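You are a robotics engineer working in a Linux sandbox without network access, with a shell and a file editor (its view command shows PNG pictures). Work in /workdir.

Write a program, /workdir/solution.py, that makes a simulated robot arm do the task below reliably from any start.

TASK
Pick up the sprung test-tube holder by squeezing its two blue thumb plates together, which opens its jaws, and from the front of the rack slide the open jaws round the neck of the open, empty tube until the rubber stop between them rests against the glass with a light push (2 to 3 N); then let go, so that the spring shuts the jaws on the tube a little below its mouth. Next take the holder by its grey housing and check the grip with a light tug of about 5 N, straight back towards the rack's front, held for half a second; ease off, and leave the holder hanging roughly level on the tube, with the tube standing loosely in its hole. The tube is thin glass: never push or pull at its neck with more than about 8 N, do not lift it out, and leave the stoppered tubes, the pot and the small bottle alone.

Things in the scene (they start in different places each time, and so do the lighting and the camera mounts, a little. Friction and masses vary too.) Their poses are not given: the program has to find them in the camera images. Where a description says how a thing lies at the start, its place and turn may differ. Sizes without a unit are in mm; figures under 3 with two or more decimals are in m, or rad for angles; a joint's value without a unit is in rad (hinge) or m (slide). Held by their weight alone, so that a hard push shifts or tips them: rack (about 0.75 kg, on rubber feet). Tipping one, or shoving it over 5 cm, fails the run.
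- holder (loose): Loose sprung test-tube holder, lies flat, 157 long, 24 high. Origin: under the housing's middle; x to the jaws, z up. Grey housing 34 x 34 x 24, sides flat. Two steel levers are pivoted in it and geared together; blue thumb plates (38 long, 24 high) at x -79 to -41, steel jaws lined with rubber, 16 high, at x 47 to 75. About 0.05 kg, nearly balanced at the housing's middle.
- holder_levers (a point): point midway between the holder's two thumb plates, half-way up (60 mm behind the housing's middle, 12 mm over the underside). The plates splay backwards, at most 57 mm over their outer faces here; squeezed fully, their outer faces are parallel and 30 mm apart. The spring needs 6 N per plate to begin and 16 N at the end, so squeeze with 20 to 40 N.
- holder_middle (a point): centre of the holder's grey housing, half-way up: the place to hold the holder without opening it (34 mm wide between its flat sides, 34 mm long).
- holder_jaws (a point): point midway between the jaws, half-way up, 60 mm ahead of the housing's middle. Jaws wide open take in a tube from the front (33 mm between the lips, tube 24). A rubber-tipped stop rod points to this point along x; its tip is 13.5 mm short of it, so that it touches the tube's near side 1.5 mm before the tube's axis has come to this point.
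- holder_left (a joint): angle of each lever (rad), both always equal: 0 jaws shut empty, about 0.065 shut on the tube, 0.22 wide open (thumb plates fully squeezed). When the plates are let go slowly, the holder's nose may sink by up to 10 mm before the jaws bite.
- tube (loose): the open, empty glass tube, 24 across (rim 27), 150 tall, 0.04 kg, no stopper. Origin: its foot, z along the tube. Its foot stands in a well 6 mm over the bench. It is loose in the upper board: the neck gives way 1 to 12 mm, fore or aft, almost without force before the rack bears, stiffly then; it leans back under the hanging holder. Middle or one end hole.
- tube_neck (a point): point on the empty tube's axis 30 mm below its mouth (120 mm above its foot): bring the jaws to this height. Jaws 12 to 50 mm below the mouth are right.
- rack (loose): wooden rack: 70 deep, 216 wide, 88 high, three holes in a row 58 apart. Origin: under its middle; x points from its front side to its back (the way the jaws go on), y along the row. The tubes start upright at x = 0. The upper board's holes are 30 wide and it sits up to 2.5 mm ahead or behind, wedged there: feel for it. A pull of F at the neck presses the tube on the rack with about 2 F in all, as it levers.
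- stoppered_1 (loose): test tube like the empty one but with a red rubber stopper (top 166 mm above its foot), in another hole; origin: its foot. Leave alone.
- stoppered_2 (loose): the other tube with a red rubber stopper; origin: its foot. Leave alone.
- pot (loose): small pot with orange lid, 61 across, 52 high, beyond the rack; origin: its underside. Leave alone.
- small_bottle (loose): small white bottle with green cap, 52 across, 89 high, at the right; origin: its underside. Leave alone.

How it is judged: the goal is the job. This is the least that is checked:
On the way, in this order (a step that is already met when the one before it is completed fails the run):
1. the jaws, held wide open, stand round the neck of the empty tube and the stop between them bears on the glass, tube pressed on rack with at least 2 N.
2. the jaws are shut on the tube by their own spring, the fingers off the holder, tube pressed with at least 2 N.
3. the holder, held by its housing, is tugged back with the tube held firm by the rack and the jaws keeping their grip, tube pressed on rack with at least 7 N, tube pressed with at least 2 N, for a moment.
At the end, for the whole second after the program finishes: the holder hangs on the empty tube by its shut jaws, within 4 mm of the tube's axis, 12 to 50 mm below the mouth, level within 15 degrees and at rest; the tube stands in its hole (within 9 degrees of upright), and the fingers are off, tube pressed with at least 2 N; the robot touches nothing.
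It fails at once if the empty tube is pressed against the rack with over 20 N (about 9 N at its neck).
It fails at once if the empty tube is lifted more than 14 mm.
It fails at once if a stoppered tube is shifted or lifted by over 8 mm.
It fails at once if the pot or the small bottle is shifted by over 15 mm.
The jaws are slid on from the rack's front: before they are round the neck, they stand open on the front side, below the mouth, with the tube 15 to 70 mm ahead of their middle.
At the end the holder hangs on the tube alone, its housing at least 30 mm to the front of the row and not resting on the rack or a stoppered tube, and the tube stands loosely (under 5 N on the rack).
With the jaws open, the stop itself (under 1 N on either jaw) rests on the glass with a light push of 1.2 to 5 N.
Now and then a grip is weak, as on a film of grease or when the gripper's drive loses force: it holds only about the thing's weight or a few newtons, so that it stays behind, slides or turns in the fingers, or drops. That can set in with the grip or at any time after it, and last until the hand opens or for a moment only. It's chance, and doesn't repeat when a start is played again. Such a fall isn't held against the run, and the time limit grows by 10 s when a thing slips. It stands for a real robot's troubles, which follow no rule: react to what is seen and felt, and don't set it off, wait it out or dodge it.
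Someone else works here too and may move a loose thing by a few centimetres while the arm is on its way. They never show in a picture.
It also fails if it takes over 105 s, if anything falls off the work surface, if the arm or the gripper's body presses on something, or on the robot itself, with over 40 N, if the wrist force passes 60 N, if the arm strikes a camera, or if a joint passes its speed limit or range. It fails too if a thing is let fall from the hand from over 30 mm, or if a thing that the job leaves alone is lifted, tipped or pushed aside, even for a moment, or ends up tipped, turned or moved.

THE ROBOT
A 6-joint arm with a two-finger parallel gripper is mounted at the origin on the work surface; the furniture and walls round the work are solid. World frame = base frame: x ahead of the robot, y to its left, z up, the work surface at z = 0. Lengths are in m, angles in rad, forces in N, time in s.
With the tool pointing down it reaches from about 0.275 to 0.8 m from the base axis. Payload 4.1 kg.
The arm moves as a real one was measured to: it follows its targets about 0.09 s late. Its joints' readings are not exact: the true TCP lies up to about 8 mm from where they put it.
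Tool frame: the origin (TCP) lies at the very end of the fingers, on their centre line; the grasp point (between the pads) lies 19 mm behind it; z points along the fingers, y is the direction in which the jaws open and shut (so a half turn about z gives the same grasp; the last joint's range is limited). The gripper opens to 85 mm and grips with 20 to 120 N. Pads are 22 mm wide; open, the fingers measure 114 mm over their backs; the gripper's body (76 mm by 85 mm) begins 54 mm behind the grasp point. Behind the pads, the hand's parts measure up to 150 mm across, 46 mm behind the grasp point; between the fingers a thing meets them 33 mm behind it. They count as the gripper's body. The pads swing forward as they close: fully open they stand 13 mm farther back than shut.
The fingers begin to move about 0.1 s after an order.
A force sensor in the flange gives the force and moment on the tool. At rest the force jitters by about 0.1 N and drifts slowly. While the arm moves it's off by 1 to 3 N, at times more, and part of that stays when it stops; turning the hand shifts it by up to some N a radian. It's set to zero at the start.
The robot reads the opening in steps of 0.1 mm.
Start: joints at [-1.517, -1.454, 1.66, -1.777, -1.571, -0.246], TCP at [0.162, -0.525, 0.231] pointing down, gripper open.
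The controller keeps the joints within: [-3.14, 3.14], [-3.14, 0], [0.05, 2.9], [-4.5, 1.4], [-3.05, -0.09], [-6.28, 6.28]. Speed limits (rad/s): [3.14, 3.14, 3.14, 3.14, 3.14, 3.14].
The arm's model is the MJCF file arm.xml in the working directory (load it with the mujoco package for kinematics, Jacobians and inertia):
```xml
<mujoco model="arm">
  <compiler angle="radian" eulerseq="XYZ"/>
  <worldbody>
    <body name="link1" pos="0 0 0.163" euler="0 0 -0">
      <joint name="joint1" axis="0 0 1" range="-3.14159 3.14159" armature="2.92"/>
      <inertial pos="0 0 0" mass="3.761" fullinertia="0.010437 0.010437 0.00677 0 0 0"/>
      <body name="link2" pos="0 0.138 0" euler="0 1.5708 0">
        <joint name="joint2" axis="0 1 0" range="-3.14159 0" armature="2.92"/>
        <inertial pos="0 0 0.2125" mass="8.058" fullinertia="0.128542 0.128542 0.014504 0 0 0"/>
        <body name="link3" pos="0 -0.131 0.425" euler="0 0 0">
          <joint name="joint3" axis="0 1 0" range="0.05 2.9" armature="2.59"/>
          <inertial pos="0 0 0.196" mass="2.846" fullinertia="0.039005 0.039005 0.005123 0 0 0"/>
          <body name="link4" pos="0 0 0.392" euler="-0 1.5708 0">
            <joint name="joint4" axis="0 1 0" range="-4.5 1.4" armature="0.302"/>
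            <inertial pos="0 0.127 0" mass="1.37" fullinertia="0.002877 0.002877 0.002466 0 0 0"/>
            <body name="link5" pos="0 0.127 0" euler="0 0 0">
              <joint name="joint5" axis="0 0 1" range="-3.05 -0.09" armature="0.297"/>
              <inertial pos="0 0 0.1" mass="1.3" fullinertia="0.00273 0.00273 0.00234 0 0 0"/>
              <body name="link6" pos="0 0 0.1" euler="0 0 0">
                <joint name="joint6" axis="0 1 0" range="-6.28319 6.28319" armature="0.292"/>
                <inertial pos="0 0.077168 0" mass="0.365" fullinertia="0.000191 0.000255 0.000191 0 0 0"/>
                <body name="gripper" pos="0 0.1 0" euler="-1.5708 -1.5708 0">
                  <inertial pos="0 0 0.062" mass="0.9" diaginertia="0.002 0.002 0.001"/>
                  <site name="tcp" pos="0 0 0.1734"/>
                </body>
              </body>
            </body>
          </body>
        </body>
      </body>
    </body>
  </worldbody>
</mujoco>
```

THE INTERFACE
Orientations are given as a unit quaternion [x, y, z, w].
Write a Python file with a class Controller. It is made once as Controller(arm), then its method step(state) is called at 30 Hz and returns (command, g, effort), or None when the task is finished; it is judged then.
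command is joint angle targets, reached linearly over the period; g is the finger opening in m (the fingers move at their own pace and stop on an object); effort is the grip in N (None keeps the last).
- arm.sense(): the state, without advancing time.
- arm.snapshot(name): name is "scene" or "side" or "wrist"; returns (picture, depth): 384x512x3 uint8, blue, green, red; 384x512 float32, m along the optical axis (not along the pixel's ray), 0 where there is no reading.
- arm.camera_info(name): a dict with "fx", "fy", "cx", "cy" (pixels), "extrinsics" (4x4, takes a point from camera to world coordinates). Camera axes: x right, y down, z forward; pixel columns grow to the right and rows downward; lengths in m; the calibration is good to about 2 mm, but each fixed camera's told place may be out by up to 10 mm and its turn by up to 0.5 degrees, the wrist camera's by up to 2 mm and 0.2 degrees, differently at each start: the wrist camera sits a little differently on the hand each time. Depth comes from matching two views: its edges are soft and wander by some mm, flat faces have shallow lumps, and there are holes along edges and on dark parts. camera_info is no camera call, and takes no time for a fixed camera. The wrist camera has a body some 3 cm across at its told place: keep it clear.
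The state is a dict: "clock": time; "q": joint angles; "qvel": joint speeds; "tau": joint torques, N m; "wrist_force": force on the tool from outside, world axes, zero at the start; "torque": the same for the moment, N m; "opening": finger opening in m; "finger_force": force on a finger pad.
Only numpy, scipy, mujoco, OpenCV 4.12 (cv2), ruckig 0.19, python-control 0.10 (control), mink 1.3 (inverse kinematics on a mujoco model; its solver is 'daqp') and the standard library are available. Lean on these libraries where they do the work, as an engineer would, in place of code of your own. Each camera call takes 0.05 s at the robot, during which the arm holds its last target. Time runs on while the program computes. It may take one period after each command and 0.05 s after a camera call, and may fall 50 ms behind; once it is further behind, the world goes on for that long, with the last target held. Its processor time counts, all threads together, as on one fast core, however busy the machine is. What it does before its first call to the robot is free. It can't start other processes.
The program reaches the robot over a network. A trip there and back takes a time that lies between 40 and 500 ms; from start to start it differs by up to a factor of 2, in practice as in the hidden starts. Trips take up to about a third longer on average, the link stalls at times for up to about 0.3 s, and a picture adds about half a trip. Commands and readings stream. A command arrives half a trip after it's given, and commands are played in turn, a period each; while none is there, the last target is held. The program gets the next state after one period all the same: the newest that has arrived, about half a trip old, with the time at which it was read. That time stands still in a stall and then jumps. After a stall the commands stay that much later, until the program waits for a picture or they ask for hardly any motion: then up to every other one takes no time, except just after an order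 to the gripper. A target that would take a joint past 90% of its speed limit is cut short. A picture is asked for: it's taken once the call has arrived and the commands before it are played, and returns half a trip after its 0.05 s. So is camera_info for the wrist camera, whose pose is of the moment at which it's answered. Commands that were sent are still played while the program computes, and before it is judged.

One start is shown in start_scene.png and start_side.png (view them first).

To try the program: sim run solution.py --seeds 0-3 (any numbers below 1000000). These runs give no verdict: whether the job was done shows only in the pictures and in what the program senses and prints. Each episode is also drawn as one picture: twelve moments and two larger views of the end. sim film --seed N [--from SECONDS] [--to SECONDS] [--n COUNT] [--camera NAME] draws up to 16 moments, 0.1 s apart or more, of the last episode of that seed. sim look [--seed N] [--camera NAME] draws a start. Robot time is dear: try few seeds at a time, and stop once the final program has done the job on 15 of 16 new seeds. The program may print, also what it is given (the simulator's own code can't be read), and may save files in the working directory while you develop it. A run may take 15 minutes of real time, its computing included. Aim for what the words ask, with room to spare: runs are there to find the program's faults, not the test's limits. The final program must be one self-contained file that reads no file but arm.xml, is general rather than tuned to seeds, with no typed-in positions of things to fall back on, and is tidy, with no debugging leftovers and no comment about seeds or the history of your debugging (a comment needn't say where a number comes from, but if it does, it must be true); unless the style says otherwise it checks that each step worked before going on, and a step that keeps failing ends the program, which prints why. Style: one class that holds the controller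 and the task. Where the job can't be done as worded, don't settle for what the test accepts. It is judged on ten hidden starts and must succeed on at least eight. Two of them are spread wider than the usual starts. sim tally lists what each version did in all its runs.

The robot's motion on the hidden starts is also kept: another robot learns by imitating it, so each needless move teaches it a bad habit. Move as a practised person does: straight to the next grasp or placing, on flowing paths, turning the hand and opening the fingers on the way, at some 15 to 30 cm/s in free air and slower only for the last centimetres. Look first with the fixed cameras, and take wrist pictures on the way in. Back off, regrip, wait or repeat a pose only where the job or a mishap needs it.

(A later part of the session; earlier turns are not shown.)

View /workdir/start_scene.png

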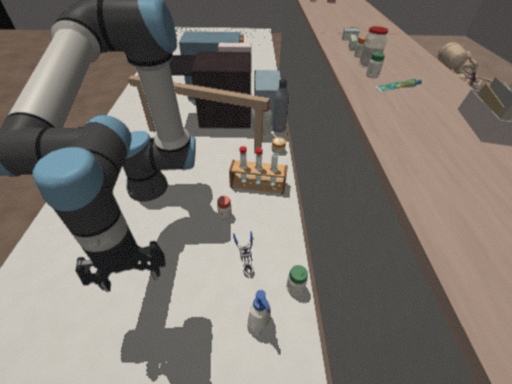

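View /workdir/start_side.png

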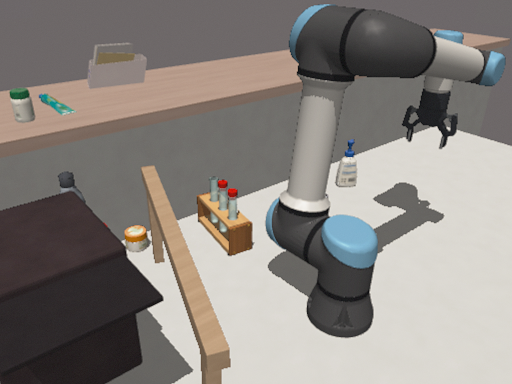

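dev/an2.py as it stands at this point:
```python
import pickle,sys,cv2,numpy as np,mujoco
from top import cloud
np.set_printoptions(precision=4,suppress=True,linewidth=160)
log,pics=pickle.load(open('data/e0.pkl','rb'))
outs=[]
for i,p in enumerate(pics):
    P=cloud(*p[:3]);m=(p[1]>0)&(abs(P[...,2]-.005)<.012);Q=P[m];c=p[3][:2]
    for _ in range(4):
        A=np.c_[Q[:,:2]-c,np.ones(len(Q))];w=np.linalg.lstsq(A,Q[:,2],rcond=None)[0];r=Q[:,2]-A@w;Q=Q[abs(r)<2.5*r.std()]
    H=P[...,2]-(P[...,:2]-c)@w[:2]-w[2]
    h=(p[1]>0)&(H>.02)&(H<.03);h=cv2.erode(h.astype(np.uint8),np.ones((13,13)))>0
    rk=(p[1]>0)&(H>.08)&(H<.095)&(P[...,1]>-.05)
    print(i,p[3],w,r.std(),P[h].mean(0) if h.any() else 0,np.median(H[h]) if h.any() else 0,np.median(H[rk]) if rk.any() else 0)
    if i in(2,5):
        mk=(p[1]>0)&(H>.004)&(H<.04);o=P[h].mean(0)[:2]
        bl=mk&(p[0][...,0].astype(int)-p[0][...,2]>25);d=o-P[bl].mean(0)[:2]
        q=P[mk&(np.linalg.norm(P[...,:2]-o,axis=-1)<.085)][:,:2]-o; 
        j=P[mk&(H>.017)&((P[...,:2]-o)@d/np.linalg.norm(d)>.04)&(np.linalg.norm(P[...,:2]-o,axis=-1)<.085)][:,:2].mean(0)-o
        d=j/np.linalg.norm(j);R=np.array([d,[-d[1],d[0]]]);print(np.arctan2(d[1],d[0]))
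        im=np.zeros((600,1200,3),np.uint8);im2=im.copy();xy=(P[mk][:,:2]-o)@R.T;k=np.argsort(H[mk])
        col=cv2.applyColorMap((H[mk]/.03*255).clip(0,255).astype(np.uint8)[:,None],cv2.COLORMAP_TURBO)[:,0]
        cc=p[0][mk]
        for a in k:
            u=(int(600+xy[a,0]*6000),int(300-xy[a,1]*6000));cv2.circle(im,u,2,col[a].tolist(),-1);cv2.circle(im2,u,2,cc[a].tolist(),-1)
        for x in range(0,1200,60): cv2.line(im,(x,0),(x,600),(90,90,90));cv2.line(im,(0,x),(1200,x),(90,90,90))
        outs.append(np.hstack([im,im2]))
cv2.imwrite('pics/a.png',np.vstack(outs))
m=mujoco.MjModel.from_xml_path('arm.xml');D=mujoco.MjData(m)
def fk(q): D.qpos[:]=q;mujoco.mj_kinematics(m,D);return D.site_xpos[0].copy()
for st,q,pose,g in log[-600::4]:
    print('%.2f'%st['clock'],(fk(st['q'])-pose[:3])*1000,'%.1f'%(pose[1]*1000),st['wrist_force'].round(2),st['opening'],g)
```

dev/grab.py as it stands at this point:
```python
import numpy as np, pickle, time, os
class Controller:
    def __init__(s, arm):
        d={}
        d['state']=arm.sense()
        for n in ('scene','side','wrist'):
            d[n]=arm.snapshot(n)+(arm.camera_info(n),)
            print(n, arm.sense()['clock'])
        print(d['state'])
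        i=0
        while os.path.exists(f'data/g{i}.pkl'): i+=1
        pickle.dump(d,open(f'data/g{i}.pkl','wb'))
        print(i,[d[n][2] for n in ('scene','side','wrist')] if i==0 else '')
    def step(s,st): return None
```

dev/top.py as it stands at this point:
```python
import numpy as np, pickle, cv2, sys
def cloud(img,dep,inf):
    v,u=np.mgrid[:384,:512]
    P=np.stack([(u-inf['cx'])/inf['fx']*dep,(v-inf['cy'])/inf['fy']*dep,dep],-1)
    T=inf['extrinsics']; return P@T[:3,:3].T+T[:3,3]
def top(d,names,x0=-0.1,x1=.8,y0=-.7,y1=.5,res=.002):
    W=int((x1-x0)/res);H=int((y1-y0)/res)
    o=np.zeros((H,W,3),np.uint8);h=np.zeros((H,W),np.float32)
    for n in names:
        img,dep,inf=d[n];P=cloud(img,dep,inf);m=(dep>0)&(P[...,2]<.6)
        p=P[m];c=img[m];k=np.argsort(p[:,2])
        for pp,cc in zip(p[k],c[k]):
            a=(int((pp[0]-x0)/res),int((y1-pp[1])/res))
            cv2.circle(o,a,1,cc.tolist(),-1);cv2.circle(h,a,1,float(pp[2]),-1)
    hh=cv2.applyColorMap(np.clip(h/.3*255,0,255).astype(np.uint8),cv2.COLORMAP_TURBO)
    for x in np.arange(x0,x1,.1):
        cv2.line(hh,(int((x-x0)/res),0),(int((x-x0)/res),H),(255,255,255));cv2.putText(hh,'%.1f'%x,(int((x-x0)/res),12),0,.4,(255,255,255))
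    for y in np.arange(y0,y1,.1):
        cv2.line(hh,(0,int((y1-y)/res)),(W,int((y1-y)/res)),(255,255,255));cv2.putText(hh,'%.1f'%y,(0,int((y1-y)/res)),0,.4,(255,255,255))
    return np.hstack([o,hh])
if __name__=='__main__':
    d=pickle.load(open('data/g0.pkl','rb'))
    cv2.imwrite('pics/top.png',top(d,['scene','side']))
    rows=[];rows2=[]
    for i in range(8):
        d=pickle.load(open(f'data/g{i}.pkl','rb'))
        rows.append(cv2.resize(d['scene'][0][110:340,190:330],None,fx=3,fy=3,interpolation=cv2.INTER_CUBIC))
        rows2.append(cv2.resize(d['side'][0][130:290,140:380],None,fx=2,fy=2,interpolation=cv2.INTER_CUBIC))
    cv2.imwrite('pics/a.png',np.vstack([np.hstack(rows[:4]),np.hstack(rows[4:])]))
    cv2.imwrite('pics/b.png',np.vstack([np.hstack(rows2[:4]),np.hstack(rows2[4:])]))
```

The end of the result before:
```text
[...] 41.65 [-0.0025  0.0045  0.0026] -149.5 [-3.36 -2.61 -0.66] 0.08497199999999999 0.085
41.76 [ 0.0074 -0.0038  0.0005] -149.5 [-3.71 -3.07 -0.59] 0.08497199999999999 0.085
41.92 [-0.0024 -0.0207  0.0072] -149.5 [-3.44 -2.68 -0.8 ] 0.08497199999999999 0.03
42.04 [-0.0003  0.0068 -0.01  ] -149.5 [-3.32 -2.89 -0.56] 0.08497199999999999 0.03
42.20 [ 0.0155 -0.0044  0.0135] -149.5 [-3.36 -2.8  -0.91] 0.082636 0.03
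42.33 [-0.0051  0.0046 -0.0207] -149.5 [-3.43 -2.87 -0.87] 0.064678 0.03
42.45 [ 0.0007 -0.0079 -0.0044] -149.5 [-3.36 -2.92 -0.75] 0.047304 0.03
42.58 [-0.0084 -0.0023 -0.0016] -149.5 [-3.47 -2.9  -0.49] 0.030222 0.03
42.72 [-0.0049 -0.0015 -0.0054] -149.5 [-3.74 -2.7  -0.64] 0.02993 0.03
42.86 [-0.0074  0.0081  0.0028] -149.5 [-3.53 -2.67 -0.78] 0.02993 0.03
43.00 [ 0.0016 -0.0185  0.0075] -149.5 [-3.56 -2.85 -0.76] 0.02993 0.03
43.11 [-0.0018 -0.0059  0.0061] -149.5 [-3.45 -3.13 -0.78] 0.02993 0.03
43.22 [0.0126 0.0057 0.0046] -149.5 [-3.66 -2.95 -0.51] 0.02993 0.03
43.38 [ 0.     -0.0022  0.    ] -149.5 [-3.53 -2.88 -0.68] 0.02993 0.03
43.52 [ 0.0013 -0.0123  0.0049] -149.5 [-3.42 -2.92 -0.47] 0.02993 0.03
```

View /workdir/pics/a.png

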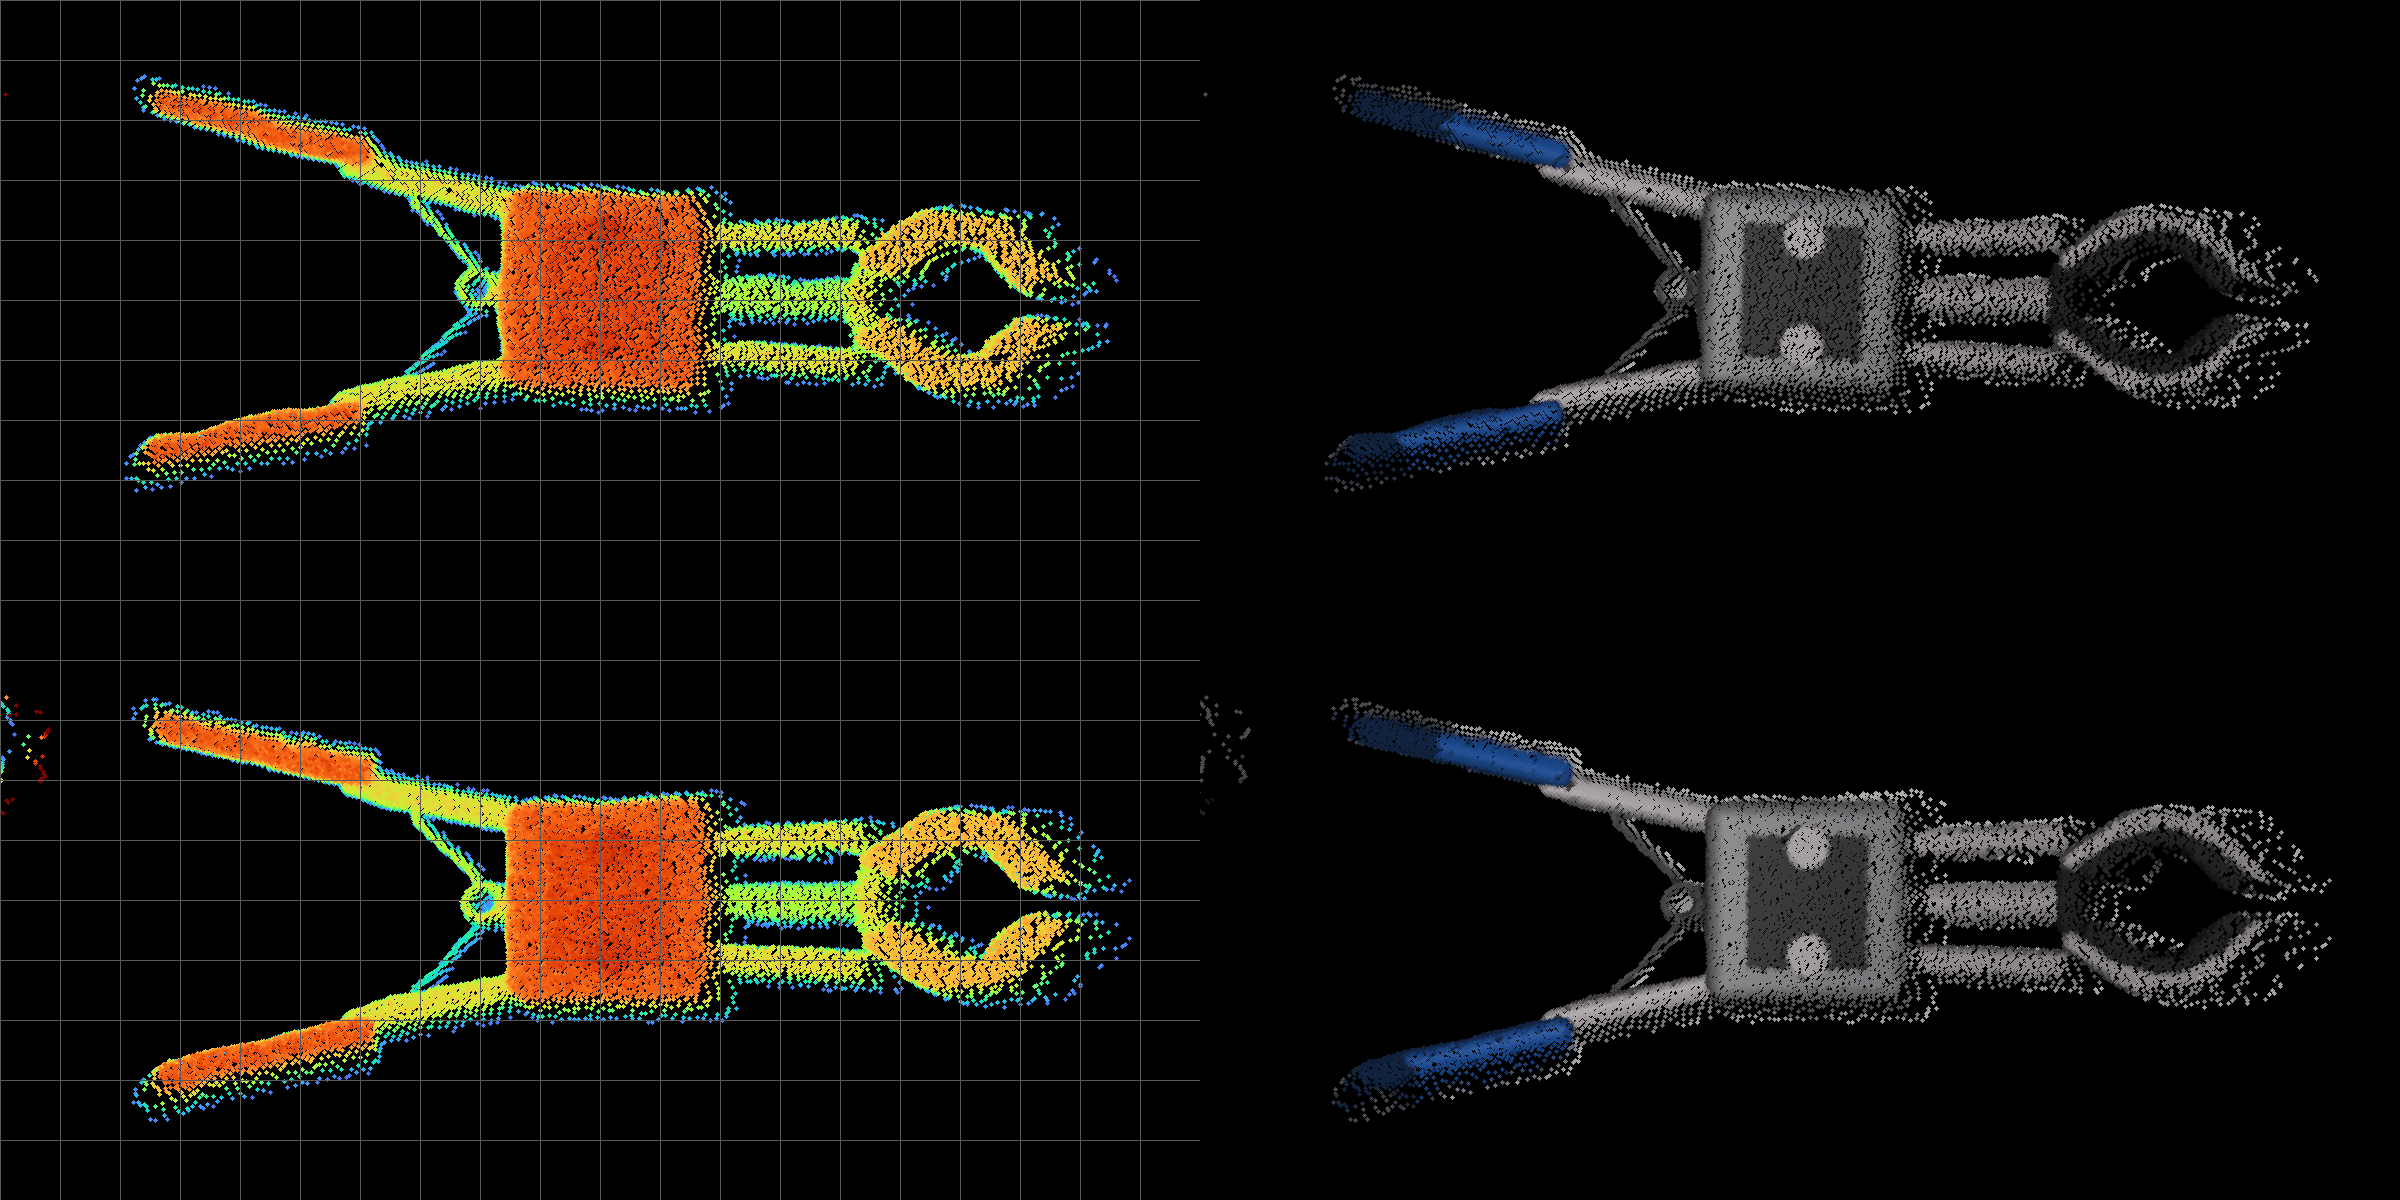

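```bash
cd /workdir; cat > dev/an3.py <<'E'
import pickle,sys,cv2,numpy as np
from top import cloud
import matplotlib; matplotlib.use('Agg'); import matplotlib.pyplot as plt
log,pics=pickle.load(open('data/e0.pkl','rb'))
def lev(p,lo):
    P=cloud(*p[:3]);m=(p[1]>0)&(abs(P[...,2])<.025)&(P[...,0]>.2)&(P[...,0]<.56)&(P[...,1]>-.6)&(P[...,1]<.2);Q=P[m]
    for _ in range(4):
        A=np.c_[Q[:,:2],np.ones(len(Q))];w=np.linalg.lstsq(A,Q[:,2],rcond=None)[0];r=Q[:,2]-A@w;Q=Q[abs(r)<2.5*r.std()]
    P[...,2]-=P[...,:2]@w[:2]+w[2];return P
fig,ax=plt.subplots(3,4,figsize=(20,13));ax=ax.ravel()
for i in range(8):
    d=pickle.load(open(f'data/g{i}.pkl','rb'));P=lev(d['scene'],0)
    ax[i].imshow(np.where(d['scene'][1]>0,P[...,2],np.nan)[135:310,210:310],vmin=0,vmax=.04 if i<6 else .2,cmap='turbo')
for a,i in ((8,8),(9,7)):
    P=lev(pics[i],0);m=(pics[i][1]>0)&(abs(P[...,2]-.088)<.005)&(P[...,1]>-.05);q=P[m]
    r=cv2.minAreaRect(q[:,:2].astype(np.float32)*1000);print(r)
    t=np.radians(r[2]-90 if r[2]>45 else r[2]);xy=(q[:,:2]*1000-r[0])@np.array([[np.cos(t),-np.sin(t)],[np.sin(t),np.cos(t)]])
    ax[a].scatter(*xy.T,c=q[:,2],s=1,cmap='turbo');ax[a].grid()
P=lev(pics[6],0);m=(pics[6][1]>0)&(P[...,1]>-.05)&(P[...,0]>.3)&(P[...,2]>0);q=P[m];ax[10].scatter(q[:,0],q[:,2],c=q[:,1],s=.5)
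ts=[l[0]['clock'] for l in log];ax[11].plot(ts,[l[0]['torque'] for l in log]);ax[11].grid()
plt.tight_layout();plt.savefig('pics/a.png',dpi=90)
E
python dev/an3.py
```

View /workdir/pics/a.png

```text
((425.4815673828125, 23.5799503326416), (216.2625274658203, 70.434326171875), 3.4964184761047363)
((424.25225830078125, 20.59718894958496), (217.0777130126953, 70.82366180419922), 3.7235605716705322)
```

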